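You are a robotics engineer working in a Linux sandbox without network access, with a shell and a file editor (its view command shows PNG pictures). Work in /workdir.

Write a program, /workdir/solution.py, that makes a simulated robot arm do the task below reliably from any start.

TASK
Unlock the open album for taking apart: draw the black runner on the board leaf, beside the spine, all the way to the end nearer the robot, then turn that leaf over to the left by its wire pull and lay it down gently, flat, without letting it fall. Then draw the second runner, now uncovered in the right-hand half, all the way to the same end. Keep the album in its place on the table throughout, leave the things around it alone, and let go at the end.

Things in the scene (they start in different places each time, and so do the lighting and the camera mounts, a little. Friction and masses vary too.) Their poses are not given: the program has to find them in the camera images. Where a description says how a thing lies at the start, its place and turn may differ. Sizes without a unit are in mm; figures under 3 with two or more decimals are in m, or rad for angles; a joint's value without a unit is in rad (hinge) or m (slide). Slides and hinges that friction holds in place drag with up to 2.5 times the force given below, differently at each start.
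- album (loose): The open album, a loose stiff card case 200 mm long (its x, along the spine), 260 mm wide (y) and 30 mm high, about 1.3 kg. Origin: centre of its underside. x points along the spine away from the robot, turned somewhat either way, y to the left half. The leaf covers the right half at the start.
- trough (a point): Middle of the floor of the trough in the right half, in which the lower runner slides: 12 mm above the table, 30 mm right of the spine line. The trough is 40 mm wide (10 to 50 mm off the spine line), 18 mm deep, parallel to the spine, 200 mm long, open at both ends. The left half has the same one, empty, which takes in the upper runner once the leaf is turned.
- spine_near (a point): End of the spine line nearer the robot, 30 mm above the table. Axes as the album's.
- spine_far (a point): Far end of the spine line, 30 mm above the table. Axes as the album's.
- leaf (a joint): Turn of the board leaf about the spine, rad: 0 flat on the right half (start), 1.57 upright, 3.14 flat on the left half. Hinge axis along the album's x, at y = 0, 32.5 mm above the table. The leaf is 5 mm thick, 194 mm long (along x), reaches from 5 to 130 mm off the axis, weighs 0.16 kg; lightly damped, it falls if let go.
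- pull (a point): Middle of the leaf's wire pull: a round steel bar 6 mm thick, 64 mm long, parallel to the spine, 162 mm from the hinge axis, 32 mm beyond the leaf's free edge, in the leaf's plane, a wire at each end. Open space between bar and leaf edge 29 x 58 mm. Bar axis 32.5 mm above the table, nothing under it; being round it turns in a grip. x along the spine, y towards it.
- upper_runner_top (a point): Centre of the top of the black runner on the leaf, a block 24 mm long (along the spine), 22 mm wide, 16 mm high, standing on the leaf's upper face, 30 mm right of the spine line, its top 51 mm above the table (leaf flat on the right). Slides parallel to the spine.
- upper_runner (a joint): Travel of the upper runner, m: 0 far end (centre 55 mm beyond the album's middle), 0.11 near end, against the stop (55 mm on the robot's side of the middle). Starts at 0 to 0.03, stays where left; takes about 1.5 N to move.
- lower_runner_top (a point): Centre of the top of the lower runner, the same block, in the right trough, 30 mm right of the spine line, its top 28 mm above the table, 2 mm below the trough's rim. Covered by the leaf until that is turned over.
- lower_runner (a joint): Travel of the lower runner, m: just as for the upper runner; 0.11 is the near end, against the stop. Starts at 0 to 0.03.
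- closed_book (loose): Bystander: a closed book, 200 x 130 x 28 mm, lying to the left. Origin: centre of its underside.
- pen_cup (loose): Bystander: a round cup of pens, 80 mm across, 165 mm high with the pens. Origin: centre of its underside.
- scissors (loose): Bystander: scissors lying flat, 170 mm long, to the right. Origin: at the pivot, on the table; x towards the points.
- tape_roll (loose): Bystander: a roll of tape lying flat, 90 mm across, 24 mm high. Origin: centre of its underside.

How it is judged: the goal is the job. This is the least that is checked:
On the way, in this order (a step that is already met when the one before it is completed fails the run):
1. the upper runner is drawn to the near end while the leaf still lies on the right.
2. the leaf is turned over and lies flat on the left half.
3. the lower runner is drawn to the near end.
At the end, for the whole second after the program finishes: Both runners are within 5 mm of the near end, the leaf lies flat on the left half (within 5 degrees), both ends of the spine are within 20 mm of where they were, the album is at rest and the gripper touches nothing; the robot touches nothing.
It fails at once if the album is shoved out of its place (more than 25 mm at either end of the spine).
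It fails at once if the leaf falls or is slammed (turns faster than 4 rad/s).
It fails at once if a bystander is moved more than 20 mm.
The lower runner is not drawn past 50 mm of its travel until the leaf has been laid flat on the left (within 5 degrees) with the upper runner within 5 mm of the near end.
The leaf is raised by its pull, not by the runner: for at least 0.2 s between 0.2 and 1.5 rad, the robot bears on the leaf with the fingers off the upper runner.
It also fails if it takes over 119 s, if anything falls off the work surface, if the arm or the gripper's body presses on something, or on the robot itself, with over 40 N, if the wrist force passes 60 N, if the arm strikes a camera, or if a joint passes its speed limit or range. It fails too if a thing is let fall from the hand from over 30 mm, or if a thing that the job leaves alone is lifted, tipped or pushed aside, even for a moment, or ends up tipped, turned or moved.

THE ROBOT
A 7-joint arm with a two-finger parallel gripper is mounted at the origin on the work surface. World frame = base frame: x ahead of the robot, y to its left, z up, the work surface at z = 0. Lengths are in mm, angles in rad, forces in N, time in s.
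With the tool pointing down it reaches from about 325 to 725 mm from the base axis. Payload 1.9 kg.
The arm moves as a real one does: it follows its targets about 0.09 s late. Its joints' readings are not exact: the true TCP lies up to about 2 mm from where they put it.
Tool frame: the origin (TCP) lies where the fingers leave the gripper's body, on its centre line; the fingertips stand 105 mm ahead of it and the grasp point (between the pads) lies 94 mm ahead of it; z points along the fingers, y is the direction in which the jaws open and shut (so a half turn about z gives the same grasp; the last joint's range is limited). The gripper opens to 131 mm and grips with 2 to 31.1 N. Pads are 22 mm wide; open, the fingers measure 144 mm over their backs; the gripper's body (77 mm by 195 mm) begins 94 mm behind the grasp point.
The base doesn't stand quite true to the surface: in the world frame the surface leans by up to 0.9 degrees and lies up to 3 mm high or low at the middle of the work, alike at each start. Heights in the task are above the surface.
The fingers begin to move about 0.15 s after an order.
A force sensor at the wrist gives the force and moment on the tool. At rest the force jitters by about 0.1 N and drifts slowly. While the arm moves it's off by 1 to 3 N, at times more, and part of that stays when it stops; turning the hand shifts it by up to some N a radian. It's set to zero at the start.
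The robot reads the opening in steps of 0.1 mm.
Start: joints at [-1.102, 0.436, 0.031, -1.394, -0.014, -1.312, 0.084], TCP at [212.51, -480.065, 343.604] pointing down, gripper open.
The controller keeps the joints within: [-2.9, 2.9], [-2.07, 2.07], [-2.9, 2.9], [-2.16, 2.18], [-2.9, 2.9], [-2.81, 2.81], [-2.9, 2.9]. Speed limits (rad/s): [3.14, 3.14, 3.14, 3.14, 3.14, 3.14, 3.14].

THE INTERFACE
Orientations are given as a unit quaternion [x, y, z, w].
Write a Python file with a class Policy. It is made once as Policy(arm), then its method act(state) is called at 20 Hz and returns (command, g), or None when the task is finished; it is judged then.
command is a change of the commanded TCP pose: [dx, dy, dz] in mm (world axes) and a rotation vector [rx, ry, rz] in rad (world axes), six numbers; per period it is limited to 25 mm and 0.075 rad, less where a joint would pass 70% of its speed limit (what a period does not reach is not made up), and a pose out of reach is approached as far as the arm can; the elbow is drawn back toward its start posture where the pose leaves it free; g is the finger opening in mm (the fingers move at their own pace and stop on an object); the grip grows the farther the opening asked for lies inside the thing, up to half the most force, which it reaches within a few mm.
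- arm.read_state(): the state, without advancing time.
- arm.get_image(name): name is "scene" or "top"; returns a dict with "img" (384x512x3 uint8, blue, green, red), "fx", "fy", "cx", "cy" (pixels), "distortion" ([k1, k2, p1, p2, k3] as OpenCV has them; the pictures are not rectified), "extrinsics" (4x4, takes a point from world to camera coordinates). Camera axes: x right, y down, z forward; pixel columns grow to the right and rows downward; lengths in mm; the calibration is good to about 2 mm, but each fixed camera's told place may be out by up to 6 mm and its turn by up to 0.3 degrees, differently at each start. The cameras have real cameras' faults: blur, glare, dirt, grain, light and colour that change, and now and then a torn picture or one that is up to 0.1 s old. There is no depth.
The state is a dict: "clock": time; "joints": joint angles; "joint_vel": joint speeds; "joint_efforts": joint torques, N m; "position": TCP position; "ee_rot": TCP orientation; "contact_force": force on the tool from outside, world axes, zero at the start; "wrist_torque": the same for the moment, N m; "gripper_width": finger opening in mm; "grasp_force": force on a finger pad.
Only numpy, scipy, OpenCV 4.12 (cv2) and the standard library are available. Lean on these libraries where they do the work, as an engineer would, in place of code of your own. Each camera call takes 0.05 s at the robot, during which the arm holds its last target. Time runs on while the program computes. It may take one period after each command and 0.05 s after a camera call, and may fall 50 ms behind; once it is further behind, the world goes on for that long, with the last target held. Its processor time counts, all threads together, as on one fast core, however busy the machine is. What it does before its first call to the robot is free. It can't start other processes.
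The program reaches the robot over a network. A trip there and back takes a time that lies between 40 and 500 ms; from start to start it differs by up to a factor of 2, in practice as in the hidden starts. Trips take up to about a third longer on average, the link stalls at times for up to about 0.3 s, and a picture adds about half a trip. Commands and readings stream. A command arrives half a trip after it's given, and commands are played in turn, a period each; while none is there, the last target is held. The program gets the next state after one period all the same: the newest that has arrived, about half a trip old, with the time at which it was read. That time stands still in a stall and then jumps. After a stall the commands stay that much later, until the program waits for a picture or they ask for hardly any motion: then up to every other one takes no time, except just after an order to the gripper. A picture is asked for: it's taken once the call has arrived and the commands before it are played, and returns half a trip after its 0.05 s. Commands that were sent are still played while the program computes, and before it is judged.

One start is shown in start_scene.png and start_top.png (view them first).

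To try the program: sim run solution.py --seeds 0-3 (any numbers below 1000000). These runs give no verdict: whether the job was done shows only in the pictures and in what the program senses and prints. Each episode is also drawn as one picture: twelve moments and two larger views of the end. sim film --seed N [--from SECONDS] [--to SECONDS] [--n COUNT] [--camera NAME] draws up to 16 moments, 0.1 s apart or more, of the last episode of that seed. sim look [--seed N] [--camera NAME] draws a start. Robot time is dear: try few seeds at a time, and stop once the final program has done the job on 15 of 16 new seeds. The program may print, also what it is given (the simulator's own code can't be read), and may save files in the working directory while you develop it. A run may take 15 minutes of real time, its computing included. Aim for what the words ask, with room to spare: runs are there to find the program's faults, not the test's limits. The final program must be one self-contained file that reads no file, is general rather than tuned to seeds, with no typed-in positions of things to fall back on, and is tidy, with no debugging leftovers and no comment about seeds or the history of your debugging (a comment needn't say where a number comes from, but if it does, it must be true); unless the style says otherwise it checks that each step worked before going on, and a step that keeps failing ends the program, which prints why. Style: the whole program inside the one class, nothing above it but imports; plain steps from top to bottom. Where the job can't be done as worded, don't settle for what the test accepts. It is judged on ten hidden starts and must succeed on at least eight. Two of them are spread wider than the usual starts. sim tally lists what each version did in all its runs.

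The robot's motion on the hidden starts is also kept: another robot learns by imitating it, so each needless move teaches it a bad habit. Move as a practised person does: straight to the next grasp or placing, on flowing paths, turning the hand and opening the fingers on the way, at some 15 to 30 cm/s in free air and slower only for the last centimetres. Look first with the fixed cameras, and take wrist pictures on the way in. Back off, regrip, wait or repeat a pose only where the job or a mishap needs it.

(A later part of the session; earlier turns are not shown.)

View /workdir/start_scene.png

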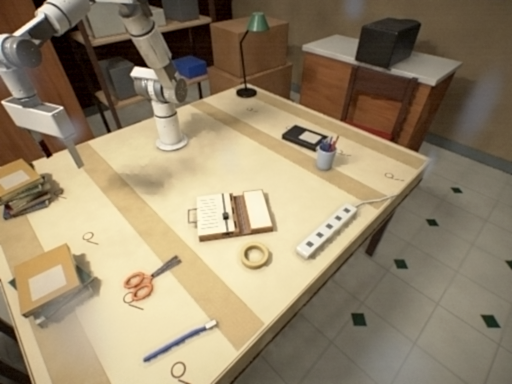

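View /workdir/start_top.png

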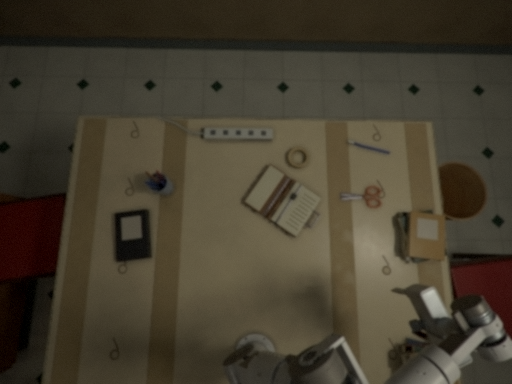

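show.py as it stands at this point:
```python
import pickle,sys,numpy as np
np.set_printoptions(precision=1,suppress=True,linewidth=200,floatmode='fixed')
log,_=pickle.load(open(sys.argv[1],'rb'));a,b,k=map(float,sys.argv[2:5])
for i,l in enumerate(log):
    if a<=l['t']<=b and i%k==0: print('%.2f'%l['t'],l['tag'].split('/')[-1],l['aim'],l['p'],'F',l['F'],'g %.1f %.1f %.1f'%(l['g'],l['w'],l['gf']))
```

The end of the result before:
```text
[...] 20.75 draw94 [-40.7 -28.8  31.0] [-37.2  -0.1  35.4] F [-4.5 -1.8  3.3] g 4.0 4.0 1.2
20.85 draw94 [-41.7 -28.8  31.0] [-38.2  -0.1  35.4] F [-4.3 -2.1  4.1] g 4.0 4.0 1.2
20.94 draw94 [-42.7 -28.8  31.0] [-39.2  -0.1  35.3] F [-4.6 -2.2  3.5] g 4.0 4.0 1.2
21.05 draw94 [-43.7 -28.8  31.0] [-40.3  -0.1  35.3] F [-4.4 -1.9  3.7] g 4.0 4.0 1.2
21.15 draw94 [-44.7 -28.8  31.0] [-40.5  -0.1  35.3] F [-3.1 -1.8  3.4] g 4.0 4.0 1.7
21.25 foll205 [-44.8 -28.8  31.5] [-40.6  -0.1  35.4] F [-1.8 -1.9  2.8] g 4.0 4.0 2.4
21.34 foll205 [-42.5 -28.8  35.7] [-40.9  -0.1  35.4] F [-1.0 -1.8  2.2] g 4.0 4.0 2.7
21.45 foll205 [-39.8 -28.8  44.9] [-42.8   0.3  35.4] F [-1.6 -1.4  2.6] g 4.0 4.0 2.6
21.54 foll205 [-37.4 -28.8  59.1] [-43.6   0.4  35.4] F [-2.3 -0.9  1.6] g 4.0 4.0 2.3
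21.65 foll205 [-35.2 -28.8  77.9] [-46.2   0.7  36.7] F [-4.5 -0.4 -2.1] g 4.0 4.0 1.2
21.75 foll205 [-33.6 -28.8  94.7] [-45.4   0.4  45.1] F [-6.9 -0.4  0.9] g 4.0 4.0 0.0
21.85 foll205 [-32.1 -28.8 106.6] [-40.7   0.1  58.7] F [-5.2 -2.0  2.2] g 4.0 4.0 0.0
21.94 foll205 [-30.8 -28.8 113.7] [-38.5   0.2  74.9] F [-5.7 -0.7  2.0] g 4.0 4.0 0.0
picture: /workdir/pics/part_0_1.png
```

```bash
cd /workdir; python3 show.py data/run_517_82.pkl 4.0 8.2 1;python3 show.py data/run_517_82.pkl 8.2 15.3 3; echo; python3 show.py data/run_544_26.pkl 9.3 14.3 2; python3 - <<'E'
import pickle,numpy as np
log,_=pickle.load(open('data/run_544_26.pkl','rb'))
t=np.array([l['t'] for l in log]);q=np.array([l['q'] for l in log]);v=abs(np.diff(q,axis=0))/np.maximum(np.diff(t),.04)[:,None]
print([round(v[(t[1:]>=k)&(t[1:]<k+1)].max()/3.14,2) for k in range(1,17)])
E
```

```text
4.05 draw82 [ 61.0 -30.0  60.5] [ 60.8 -30.8  74.2] F [-6.5 -1.7  0.1] g 4.0 4.0 0.0
4.10 draw82 [ 61.0 -30.0  59.1] [ 60.9 -30.7  71.0] F [-6.6 -2.0 -0.0] g 4.0 4.0 0.0
4.15 draw82 [ 61.0 -30.0  57.6] [ 60.9 -30.6  68.2] F [-6.8 -2.0 -0.3] g 4.0 4.0 0.0
4.20 draw82 [ 61.0 -30.0  56.1] [ 60.9 -30.4  66.0] F [-6.6 -1.9  0.3] g 4.0 4.0 0.0
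4.25 draw82 [ 61.0 -30.0  54.6] [ 61.0 -30.4  64.4] F [-6.7 -2.0  0.4] g 4.0 4.0 0.0
4.30 draw82 [ 61.0 -30.0  54.0] [ 61.1 -30.4  63.1] F [-6.6 -1.7  0.2] g 4.0 4.0 0.0
4.35 draw89 [ 60.4 -30.0  54.0] [ 61.0 -30.3  61.6] F [-6.9 -1.9 -0.4] g 4.0 4.0 0.0
4.39 draw89 [ 59.0 -30.0  54.0] [ 60.9 -30.2  60.3] F [-7.1 -1.1 -0.1] g 4.0 4.0 0.0
4.44 draw89 [ 57.5 -30.0  54.0] [ 60.8 -30.1  58.6] F [-6.7 -1.6  0.0] g 4.0 4.0 0.0
4.50 draw89 [ 56.1 -30.0  54.0] [ 60.7 -30.0  56.8] F [-6.7 -1.6 -0.1] g 4.0 4.0 0.0
4.55 draw89 [ 54.6 -30.0  54.0] [ 60.6 -30.0  55.3] F [-6.2 -1.2 -0.3] g 4.0 4.0 0.0
4.60 draw89 [ 53.1 -30.0  54.0] [ 60.4 -29.9  54.0] F [-6.4 -1.4 -0.2] g 4.0 4.0 0.0
4.65 draw89 [ 51.7 -30.0  54.0] [ 60.1 -29.8  53.5] F [-6.8 -1.4 -0.4] g 4.0 4.0 0.0
4.70 draw89 [ 50.2 -30.0  54.0] [ 60.1 -29.9  53.7] F [-6.6 -1.7  0.3] g 4.0 4.0 0.0
4.75 draw89 [ 48.8 -30.0  54.0] [ 58.8 -30.0  53.7] F [-7.0 -2.0  0.4] g 4.0 4.0 0.0
4.80 draw89 [ 47.3 -30.0  54.0] [ 56.9 -30.0  53.5] F [-7.1 -1.6 -0.5] g 4.0 4.0 0.0
4.84 draw89 [ 45.8 -30.0  54.0] [ 55.6 -30.0  53.5] F [-6.8 -1.6 -0.1] g 4.0 4.0 0.0
4.90 draw89 [ 44.4 -30.0  54.0] [ 54.0 -30.0  53.8] F [-6.5 -1.8  0.1] g 4.0 4.0 0.0
4.95 draw89 [ 42.9 -30.0  54.0] [ 52.6 -30.0  53.9] F [-6.5 -1.4 -0.1] g 4.0 4.0 0.0
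5.00 draw89 [ 41.5 -30.0  54.0] [ 51.1 -30.0  54.0] F [-6.5 -1.9 -0.0] g 4.0 4.0 0.0
5.05 draw89 [ 40.0 -30.0  54.0] [ 50.1 -30.0  54.0] F [-5.4 -1.7 -0.6] g 4.0 4.0 0.5
5.10 draw89 [ 38.5 -30.0  54.0] [ 49.9 -29.9  54.2] F [-4.5 -1.8 -2.3] g 4.0 4.0 1.1
5.15 draw94 [ 36.4 -30.0  54.0] [ 48.3 -29.9  54.2] F [-5.6 -2.0 -2.4] g 4.0 4.0 1.1
5.19 draw94 [ 33.1 -30.0  54.0] [ 46.7 -30.0  54.1] F [-5.2 -2.6 -1.9] g 4.0 4.0 1.1
5.25 draw94 [ 28.5 -30.0  54.0] [ 44.7 -30.0  54.1] F [-4.8 -2.7 -1.4] g 4.0 4.0 1.1
5.30 draw94 [ 23.5 -30.0  54.0] [ 43.1 -30.0  54.1] F [-4.2 -2.3 -2.0] g 4.0 4.0 1.1
5.34 draw94 [ 18.6 -30.0  54.0] [ 41.7 -30.0  54.1] F [-4.5 -1.8 -1.6] g 4.0 4.0 1.1
5.40 draw94 [ 13.6 -30.0  54.0] [ 39.8 -30.0  54.1] F [-4.7 -1.4 -2.1] g 4.0 4.0 1.1
5.45 draw94 [  8.6 -30.0  54.0] [ 38.1 -30.0  54.1] F [-4.5 -2.0 -1.1] g 4.0 4.0 1.1
5.49 draw94 [  3.7 -30.0  54.0] [ 36.0 -30.0  54.1] F [-4.4 -2.4 -0.7] g 4.0 4.0 1.1
5.54 draw94 [ -1.3 -30.0  54.0] [ 32.2 -30.0  54.1] F [-4.1 -1.9 -0.6] g 4.0 4.0 1.1
5.60 draw94 [ -6.3 -30.0  54.0] [ 26.4 -30.0  54.1] F [-4.5 -1.8 -1.3] g 4.0 4.0 1.1
5.64 draw94 [-11.0 -30.0  54.0] [ 22.1 -30.1  54.1] F [-5.2 -1.9 -2.1] g 4.0 4.0 1.1
5.70 draw94 [-15.2 -30.0  54.0] [ 16.2 -30.1  54.1] F [-4.5 -2.5 -1.7] g 4.0 4.0 1.1
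5.75 draw94 [-18.7 -30.0  54.0] [ 11.3 -30.1  54.2] F [-4.4 -2.7 -1.9] g 4.0 4.0 1.1
5.80 draw94 [-21.6 -30.0  54.0] [  6.4 -30.0  54.3] F [-4.0 -2.4 -2.0] g 4.0 4.0 1.1
5.84 draw94 [-23.9 -30.0  54.0] [  2.3 -30.0  54.4] F [-4.1 -2.8 -2.7] g 4.0 4.0 1.1
5.90 draw94 [-25.6 -30.0  54.0] [ -3.4 -30.0  54.5] F [-4.8 -3.2 -1.6] g 4.0 4.0 1.1
5.95 draw94 [-26.7 -30.0  54.0] [ -8.3 -30.0  54.6] F [-3.6 -2.4 -1.9] g 4.0 4.0 1.1
6.00 draw94 [-27.2 -30.0  54.0] [-12.8 -30.0  54.6] F [-3.7 -1.7 -1.7] g 4.0 4.0 1.1
6.05 draw94 [-27.7 -30.0  54.0] [-16.6 -30.1  54.6] F [-4.6 -2.0 -2.0] g 4.0 4.0 1.1
6.09 draw94 [-28.2 -30.0  54.0] [-19.3 -30.1  54.6] F [-4.2 -1.7 -2.2] g 4.0 4.0 1.1
6.15 draw94 [-28.7 -30.0  54.0] [-22.4 -30.1  54.6] F [-4.8 -1.8 -1.5] g 4.0 4.0 1.1
6.19 draw94 [-29.2 -30.0  54.0] [-24.1 -30.1  54.5] F [-4.9 -2.3 -1.5] g 4.0 4.0 1.1
6.25 draw94 [-29.7 -30.0  54.0] [-25.7 -30.1  54.5] F [-5.1 -2.0 -1.2] g 4.0 4.0 1.1
6.30 draw94 [-30.2 -30.0  54.0] [-26.5 -30.1  54.5] F [-5.0 -2.1 -0.8] g 4.0 4.0 1.0
6.35 draw94 [-30.7 -30.0  54.0] [-26.9 -30.1  54.5] F [-4.6 -1.8 -0.2] g 4.0 4.0 1.0
6.40 draw94 [-31.2 -30.0  54.0] [-27.3 -30.1  54.5] F [-4.6 -1.9 -0.2] g 4.0 4.0 1.0
6.45 draw94 [-31.7 -30.0  54.0] [-27.8 -30.1  54.4] F [-4.6 -1.7  0.2] g 4.0 4.0 1.0
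6.50 draw94 [-32.2 -30.0  54.0] [-28.4 -30.1  54.4] F [-4.9 -1.7  0.5] g 4.0 4.0 1.0
6.55 draw94 [-32.7 -30.0  54.0] [-28.9 -30.1  54.4] F [-5.0 -2.0  0.7] g 4.0 4.0 1.0
6.60 draw94 [-33.2 -30.0  54.0] [-29.4 -30.1  54.4] F [-4.8 -1.9  1.0] g 4.0 4.0 1.0
6.65 draw94 [-33.7 -30.0  54.0] [-30.0 -30.1  54.4] F [-4.4 -1.9  1.1] g 4.0 4.0 1.0
6.70 draw94 [-34.2 -30.0  54.0] [-30.5 -30.1  54.3] F [-4.2 -1.8  1.5] g 4.0 4.0 1.0
6.74 draw94 [-34.7 -30.0  54.0] [-31.0 -30.1  54.4] F [-4.6 -1.7  1.6] g 4.0 4.0 1.0
6.80 draw94 [-35.2 -30.0  54.0] [-31.6 -30.1  54.3] F [-4.8 -1.7  1.7] g 4.0 4.0 1.1
6.84 draw94 [-35.7 -30.0  54.0] [-32.0 -30.1  54.3] F [-4.6 -1.8  1.9] g 4.0 4.0 1.1
6.90 draw94 [-36.2 -30.0  54.0] [-32.6 -30.1  54.3] F [-4.8 -1.7  2.6] g 4.0 4.0 1.1
6.95 draw94 [-36.7 -30.0  54.0] [-33.1 -30.1  54.3] F [-4.7 -1.6  2.5] g 4.0 4.0 1.1
7.00 draw94 [-37.2 -30.0  54.0] [-33.6 -30.1  54.3] F [-4.6 -1.6  2.2] g 4.0 4.0 1.1
7.05 draw94 [-37.7 -30.0  54.0] [-34.2 -30.1  54.2] F [-4.7 -2.0  2.3] g 4.0 4.0 1.1
7.10 draw94 [-38.2 -30.0  54.0] [-34.7 -30.1  54.2] F [-4.5 -1.6  2.6] g 4.0 4.0 1.1
7.15 draw94 [-38.7 -30.0  54.0] [-35.3 -30.1  54.2] F [-4.5 -1.6  2.5] g 4.0 4.0 1.0
7.20 draw94 [-39.2 -30.0  54.0] [-35.7 -30.1  54.1] F [-4.4 -1.6  2.2] g 4.0 4.0 1.3
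7.24 draw94 [-39.7 -30.0  54.0] [-35.7 -30.1  54.2] F [-3.7 -1.7  1.6] g 4.0 4.0 1.4
7.30 draw94 [-40.2 -30.0  54.0] [-35.8 -30.0  54.2] F [-3.2 -2.0  1.2] g 4.0 4.0 1.7
7.35 grip112 [-39.8 -30.0  54.5] [-35.8 -30.0  54.2] F [-2.3 -2.1  0.9] g 4.0 4.0 2.1
7.40 grip112 [-38.8 -30.0  56.1] [-35.9 -30.0  54.3] F [-1.8 -2.3  0.2] g 4.0 4.0 2.4
7.45 grip112 [-37.5 -30.3  58.8] [-36.0 -30.0  54.3] F [-1.0 -2.2 -0.5] g 4.0 4.0 2.7
7.50 grip112 [-36.1 -31.0  62.8] [-36.8 -29.8  54.3] F [-1.6 -1.9  0.4] g 4.0 4.0 2.5
7.54 grip112 [-34.5 -32.7  67.8] [-37.4 -29.6  54.3] F [-1.5 -1.5  0.3] g 4.0 4.0 2.5
7.60 grip112 [-32.7 -35.8  73.5] [-37.9 -29.6  54.3] F [-1.2 -1.7 -0.4] g 4.0 4.0 2.6
7.65 grip112 [-30.7 -40.5  79.6] [-38.5 -29.5  54.3] F [-2.0 -1.8 -0.5] g 4.0 4.0 2.5
7.70 grip112 [-28.4 -47.0  85.7] [-39.6 -29.2  54.4] F [-2.2 -1.7 -4.9] g 28.0 4.0 2.1
7.75 grip112 [-25.9 -55.3  91.4] [-41.5 -28.8  55.3] F [-5.1 -0.9 -3.2] g 28.0 4.0 1.3
7.80 grip112 [-23.1 -65.4  96.5] [-41.6 -29.4  58.6] F [-6.1 -0.7 -0.6] g 28.0 4.0 0.1
7.84 grip112 [-20.1 -76.9 100.7] [-40.5 -30.6  62.8] F [-7.0 -1.0 -0.0] g 28.0 4.0 0.0
7.90 grip112 [-17.2 -88.4 103.5] [-36.9 -33.2  69.6] F [-6.1 -0.1  0.7] g 28.0 4.0 0.0
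7.95 grip112 [-14.5 -99.5 105.0] [-34.7 -36.9  75.8] F [-7.2 -0.4  0.5] g 28.0 4.0 0.0
8.00 grip112 [ -11.9 -110.1  105.4] [-32.7 -42.6  82.0] F [-7.9 -1.0  0.0] g 28.0 4.0 0.0
8.05 grip112 [  -9.6 -120.1  104.7] [-30.2 -50.0  88.0] F [-7.2 -0.3 -0.8] g 28.0 4.3 0.0
8.10 grip112 [  -7.4 -129.4  102.9] [-27.3 -58.9  93.6] F [-6.8 -1.0  0.7] g 28.0 9.9 0.0
8.15 grip112 [  -5.4 -137.8  100.0] [-24.1 -69.4  98.8] F [-8.6 -1.5  0.1] g 28.0 18.9 0.0
8.20 grip112 [  -3.7 -145.1   96.0] [-20.9 -81.3 102.8] F [-7.6 -0.3  1.0] g 28.0 24.7 0.0
8.30 grip112 [  -1.4 -155.2   85.1] [ -16.0 -104.1  105.7] F [-6.2 -2.4  0.5] g 28.0 27.6 0.0
8.45 grip112 [  -0.1 -160.7   68.0] [  -9.4 -133.2  101.8] F [-8.1 -1.6  0.8] g 28.0 28.0 0.0
8.60 grip112 [   0.1 -161.8   55.5] [  -4.2 -153.0   88.0] F [-6.5 -2.8 -0.3] g 28.0 28.0 0.0
8.75 grip112 [   0.2 -161.9   48.4] [  -1.7 -159.4   70.0] F [-6.0 -1.6  0.1] g 28.0 28.0 0.0
8.90 grip112 [   0.2 -162.0   43.9] [   0.4 -160.3   57.2] F [-6.9 -2.0 -0.3] g 28.0 28.0 0.0
9.05 grip112 [   0.2 -162.0   39.5] [   0.1 -161.5   49.3] F [-7.5 -1.9  0.1] g 28.0 28.0 0.0
9.20 grip112 [   0.2 -162.0   35.0] [   0.3 -162.2   45.1] F [-6.8 -2.0  0.0] g 28.0 28.0 0.0
9.35 grip112 [   0.2 -162.0   31.5] [   0.2 -162.3   40.4] F [-6.4 -1.6  0.0] g 28.0 28.0 0.0
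9.49 grip123 [   0.2 -162.0   31.5] [   0.2 -162.1   36.1] F [-7.1 -1.4  0.3] g 25.3 28.0 0.0
9.65 grip123 [   0.2 -162.0   31.5] [   0.0 -161.9   31.7] F [-6.6 -2.1  0.1] g 22.6 28.0 0.0
9.79 grip123 [   0.2 -162.0   31.5] [   0.1 -162.0   31.5] F [-6.9 -1.6  0.2] g 19.9 27.4 0.0
9.95 grip123 [   0.2 -162.0   31.5] [   0.0 -161.9   31.5] F [-6.8 -1.6  0.3] g 17.2 24.6 0.0
10.10 grip123 [   0.2 -162.0   31.5] [  -0.1 -161.9   31.4] F [-6.8 -1.6  0.2] g 14.5 21.9 0.0
10.25 grip123 [   0.2 -162.0   31.5] [   0.1 -161.9   31.5] F [-7.0 -1.5  0.3] g 11.8 19.2 0.0
10.40 grip123 [   0.2 -162.0   31.5] [   0.2 -162.0   31.5] F [-6.8 -1.5  0.2] g 9.1 16.5 0.0
10.55 grip123 [   0.2 -162.0   31.5] [   0.2 -162.0   31.5] F [-6.7 -1.5  0.2] g 6.4 13.8 0.0
10.70 grip123 [   0.2 -162.0   31.5] [   0.3 -162.0   31.5] F [-6.7 -1.6  0.2] g 3.7 11.1 0.0
10.85 grip123 [   0.2 -162.0   31.5] [   0.3 -162.0   31.5] F [-6.8 -1.6  0.1] g 1.0 8.4 0.0
11.00 grip123 [   0.2 -162.0   31.5] [   0.2 -162.3   31.5] F [-6.5 -1.9 -0.6] g 0.0 5.8 3.3
11.15 turn138 [   0.2 -161.9   37.1] [   0.2 -162.3   31.5] F [-6.6 -1.9 -0.4] g 0.0 5.4 15.5
11.30 turn138 [   0.2 -160.5   53.9] [   0.3 -162.3   31.5] F [-6.5 -2.2 -0.5] g 0.0 5.4 15.5
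11.45 turn138 [   0.2 -155.8   75.8] [   0.2 -162.2   34.3] F [-5.4 -3.4 -2.5] g 0.0 5.4 15.5
11.60 turn138 [   0.2 -148.2   96.9] [   0.2 -161.2   49.9] F [-5.7 -2.9 -1.7] g 0.0 5.4 15.5
11.75 turn138 [   0.2 -137.7  116.8] [   0.2 -157.1   72.6] F [-5.9 -4.0 -1.0] g 0.0 5.4 15.5
11.90 turn138 [   0.2 -124.6  135.0] [   0.3 -150.0   94.0] F [-5.4 -3.7 -1.1] g 0.0 5.4 15.5
12.05 turn138 [   0.2 -109.1  151.2] [   0.4 -140.3  114.1] F [-5.5 -3.1 -1.8] g 0.0 5.4 15.5
12.20 turn138 [  0.2 -91.5 165.2] [   0.5 -127.9  132.8] F [-5.5 -4.8  0.9] g 0.0 5.4 15.5
12.35 turn138 [  0.2 -72.2 176.5] [   0.6 -113.1  149.6] F [-4.4 -3.9  0.8] g 0.0 5.4 15.5
12.50 turn138 [  0.2 -51.4 185.1] [  0.8 -96.1 164.3] F [-5.6 -3.6  2.2] g 0.0 5.4 15.5
12.65 turn138 [  0.2 -29.7 190.8] [  1.0 -77.3 176.4] F [-5.1 -4.8  5.1] g 0.0 5.4 15.6
12.80 turn138 [  0.2  -7.4 193.3] [  1.3 -56.0 185.5] F [-5.6 -4.4  5.9] g 0.0 5.4 15.6
12.95 turn138 [  0.2  15.0 192.8] [  1.6 -32.9 191.5] F [-5.0 -4.3  7.1] g 0.0 5.4 15.6
13.10 turn138 [  0.2  37.2 189.2] [  1.9  -9.2 194.1] F [-3.0 -1.8  3.4] g 0.0 5.4 15.6
13.25 turn138 [  0.2  58.6 182.5] [  2.1  12.8 193.2] F [-1.5 -2.0  2.0] g 0.0 5.4 15.6
13.40 turn138 [  0.2  78.9 173.0] [  0.4  34.8 189.7] F [-2.1 -2.4  1.2] g 0.0 5.4 15.6
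13.55 turn138 [  0.2  97.7 160.7] [  0.0  56.4 183.9] F [-2.9 -1.3  0.8] g 0.0 5.4 15.6
13.69 turn138 [  0.2 114.6 146.0] [ -0.0  75.8 175.5] F [-2.7 -1.6  0.8] g 0.0 5.4 15.5
13.85 turn138 [  0.2 129.4 129.0] [ -0.5  95.9 163.1] F [-4.2 -1.9  1.8] g 0.0 5.4 15.5
14.00 turn138 [  0.2 141.6 110.2] [ -0.7 113.0 148.7] F [-3.9 -1.2  2.7] g 0.0 5.4 15.6
14.15 turn138 [  0.2 151.1  89.9] [ -0.7 128.0 132.1] F [-3.9 -0.4  1.5] g 0.0 5.4 15.5
14.30 turn138 [  0.2 157.5  69.4] [ -0.7 140.7 113.4] F [-4.4 -0.8  2.2] g 0.0 5.4 15.5
14.45 turn138 [  0.2 160.5  53.4] [ -0.7 150.7  93.2] F [-5.2 -0.3  1.6] g 0.0 5.4 15.5
14.60 turn138 [  0.2 161.6  42.8] [ -0.6 157.8  72.5] F [-5.3  0.5  2.1] g 0.0 5.4 15.5
14.75 turn138 [  0.2 161.9  37.8] [ -0.6 161.4  55.7] F [-5.7  0.5  2.1] g 0.0 5.4 15.5
14.90 turn138 [  0.2 161.9  36.1] [ -0.6 162.9  44.4] F [-6.4  1.6  1.4] g 0.0 5.4 15.5
15.05 turn138 [  0.2 162.0  34.6] [ -0.6 163.3  38.5] F [-6.5  2.5  2.1] g 0.0 5.4 15.5
15.20 turn138 [  0.2 162.0  33.1] [ -0.5 163.3  36.6] F [-7.0  2.6  1.9] g 0.0 5.4 15.5

9.32 grip123 [   3.9 -162.0   31.5] [   3.5 -161.9   31.2] F [0.7 3.6 0.1] g 21.7 28.0 0.0
9.43 grip123 [   3.9 -162.0   31.5] [   3.8 -162.0   31.5] F [0.8 3.6 0.2] g 19.9 27.1 0.0
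9.53 grip123 [   3.9 -162.0   31.5] [   3.6 -162.0   31.3] F [0.8 3.4 0.0] g 18.1 25.5 0.0
9.62 grip123 [   3.9 -162.0   31.5] [   3.6 -162.0   31.4] F [1.0 3.3 0.5] g 16.3 23.7 0.0
9.73 grip123 [   3.9 -162.0   31.5] [   3.6 -162.0   31.4] F [1.0 3.5 0.4] g 14.5 21.8 0.0
9.82 grip123 [   3.9 -162.0   31.5] [   3.7 -162.0   31.5] F [0.9 3.4 0.3] g 12.7 20.1 0.0
9.93 grip123 [   3.9 -162.0   31.5] [   3.8 -162.0   31.5] F [0.8 3.4 0.3] g 10.9 18.3 0.0
10.03 grip123 [   3.9 -162.0   31.5] [   3.9 -162.0   31.5] F [0.9 3.4 0.2] g 9.1 16.4 0.0
10.13 grip123 [   3.9 -162.0   31.5] [   3.9 -162.0   31.5] F [0.8 3.4 0.3] g 7.3 14.5 0.0
10.22 grip123 [   3.9 -162.0   31.5] [   3.9 -162.5   31.5] F [ 1.2  2.8 -0.1] g 5.5 12.9 0.5
10.32 grip123 [   3.9 -165.2   31.5] [   3.9 -163.4   31.5] F [ 1.7  1.4 -0.7] g 2.3 11.2 1.0
10.43 grip123 [   3.9 -165.9   31.5] [   3.9 -164.2   31.6] F [ 1.4  0.4 -0.6] g 0.0 9.4 1.6
10.53 grip123 [   3.9 -165.9   31.5] [   3.9 -165.1   31.8] F [ 1.5 -1.2 -0.7] g 0.0 7.6 2.3
10.63 turn138 [   3.9 -165.9   32.2] [   3.9 -166.0   31.8] F [ 1.5  0.3 -0.6] g 0.0 5.5 13.5
10.72 turn138 [   3.9 -165.8   37.1] [   3.9 -166.0   31.6] F [ 1.3  0.6 -0.5] g 0.0 5.4 15.5
10.82 turn138 [   3.9 -165.2   47.0] [   3.9 -166.0   31.6] F [ 1.3  0.6 -0.3] g 0.0 5.4 15.5
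10.93 turn138 [   3.9 -163.2   61.2] [   3.9 -166.0   31.6] F [ 2.0  0.3 -0.9] g 0.0 5.4 15.5
11.03 turn138 [   3.9 -159.8   75.8] [   3.9 -165.9   34.4] F [ 2.0 -0.4 -1.4] g 0.0 5.4 15.5
11.12 turn138 [   3.9 -155.0   90.0] [   3.9 -165.5   43.5] F [ 2.6  0.5 -2.0] g 0.0 5.4 15.5
11.22 turn138 [   3.9 -149.0  103.7] [   3.9 -164.0   57.3] F [ 2.1  1.4 -1.0] g 0.0 5.4 15.5
11.32 turn138 [   3.9 -141.7  116.8] [   3.9 -160.8   72.6] F [ 1.3  1.7 -0.8] g 0.0 5.4 15.5
11.43 turn138 [   3.9 -133.2  129.1] [   3.9 -156.4   87.1] F [ 1.9  0.5 -1.8] g 0.0 5.4 15.5
11.53 turn138 [   3.9 -123.7  140.6] [   4.0 -150.8  101.1] F [ 2.2 -0.6 -1.0] g 0.0 5.4 15.5
11.62 turn138 [   3.9 -113.1  151.2] [   4.1 -144.0  114.3] F [ 1.8  0.0 -0.2] g 0.0 5.4 15.5
11.72 turn138 [   3.9 -101.6  160.8] [   4.1 -136.1  126.7] F [ 1.9 -1.0  0.7] g 0.0 5.4 15.5
11.82 turn138 [  3.9 -89.2 169.2] [   4.2 -127.1  138.6] F [2.6 0.5 1.7] g 0.0 5.4 15.5
11.93 turn138 [  3.9 -76.1 176.5] [   4.3 -117.1  149.5] F [ 2.8 -0.7  3.0] g 0.0 5.4 15.5
12.03 turn138 [  3.9 -62.4 182.6] [   4.5 -106.0  159.5] F [ 3.7 -1.7  3.5] g 0.0 5.4 15.5
12.12 turn138 [  3.9 -48.2 187.3] [  4.6 -94.1 168.6] F [ 3.1 -1.5  4.3] g 0.0 5.4 15.5
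12.22 turn138 [  3.9 -33.7 190.8] [  4.8 -81.0 176.4] F [ 2.0 -0.7  6.8] g 0.0 5.4 15.6
12.32 turn138 [  3.9 -18.8 192.8] [  5.0 -66.6 182.9] F [ 3.4 -1.1  5.7] g 0.0 5.4 15.6
12.43 turn138 [  3.9  -3.9 193.5] [  5.2 -50.1 188.4] F [ 3.2 -0.3  6.6] g 0.0 5.4 15.6
12.53 turn138 [  3.9  11.1 192.8] [  5.4 -35.6 191.6] F [2.8 0.9 5.0] g 0.0 5.4 15.6
12.62 turn138 [  3.9  25.9 190.7] [  5.5 -20.0 193.5] F [4.5 1.7 4.5] g 0.0 5.4 15.6
12.73 turn138 [  3.9  40.5 187.3] [  5.7  -4.5 193.9] F [6.2 1.1 3.2] g 0.0 5.4 15.6
12.82 turn138 [  3.9  54.7 182.5] [  5.2   8.6 193.2] F [5.7 1.9 1.5] g 0.0 5.4 15.5
12.93 turn138 [  3.9  68.4 176.5] [  4.5  24.8 191.5] F [6.6 2.5 1.1] g 0.0 5.4 15.5
13.03 turn138 [  3.9  81.4 169.2] [  4.4  38.4 188.8] F [4.4 2.2 1.5] g 0.0 5.4 15.5
13.13 turn138 [  3.9  93.8 160.7] [  4.2  53.7 184.0] F [5.4 3.3 2.0] g 0.0 5.4 15.6
13.22 turn138 [  3.9 105.3 151.1] [  3.8  66.4 178.6] F [6.2 1.9 1.1] g 0.0 5.4 15.6
13.32 turn138 [  3.9 115.9 140.6] [  3.6  79.5 171.5] F [ 5.0  2.8 -0.0] g 0.0 5.4 15.6
13.43 turn138 [  3.9 125.4 129.0] [  3.5  91.9 163.3] F [ 4.6  1.2 -0.2] g 0.0 5.4 15.5
13.53 turn138 [  3.9 133.9 116.7] [  3.5 103.6 154.0] F [ 4.2  1.4 -0.5] g 0.0 5.4 15.5
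13.62 turn138 [  3.9 141.1 103.6] [  3.4 114.3 143.7] F [4.6 1.3 0.7] g 0.0 5.4 15.6
13.72 turn138 [  3.9 147.2  89.9] [  3.4 124.1 132.3] F [ 4.2  1.0 -0.2] g 0.0 5.4 15.5
13.82 turn138 [  3.9 151.9  75.9] [  3.3 132.8 120.1] F [ 5.2  1.1 -1.0] g 0.0 5.4 15.6
13.93 turn138 [  3.9 154.9  63.5] [  3.3 140.2 107.1] F [3.8 1.6 0.6] g 0.0 5.4 15.6
14.03 turn138 [  3.9 156.6  53.4] [  3.3 146.5  93.5] F [ 3.4  0.7 -0.1] g 0.0 5.4 15.6
14.12 turn138 [  3.9 157.4  45.7] [  3.4 151.3  79.4] F [4.0 1.1 0.1] g 0.0 5.4 15.6
14.22 turn138 [  3.9 157.8  40.5] [  3.4 154.5  66.2] F [3.2 0.8 1.9] g 0.0 5.4 15.6
[np.float64(0.16), np.float64(0.13), np.float64(0.13), np.float64(0.03), np.float64(0.11), np.float64(0.09), np.float64(0.14), np.float64(0.12), np.float64(0.02), np.float64(0.01), np.float64(0.1), np.float64(0.1), np.float64(0.11), np.float64(0.1), np.float64(0.53), np.float64(0.15)]
```

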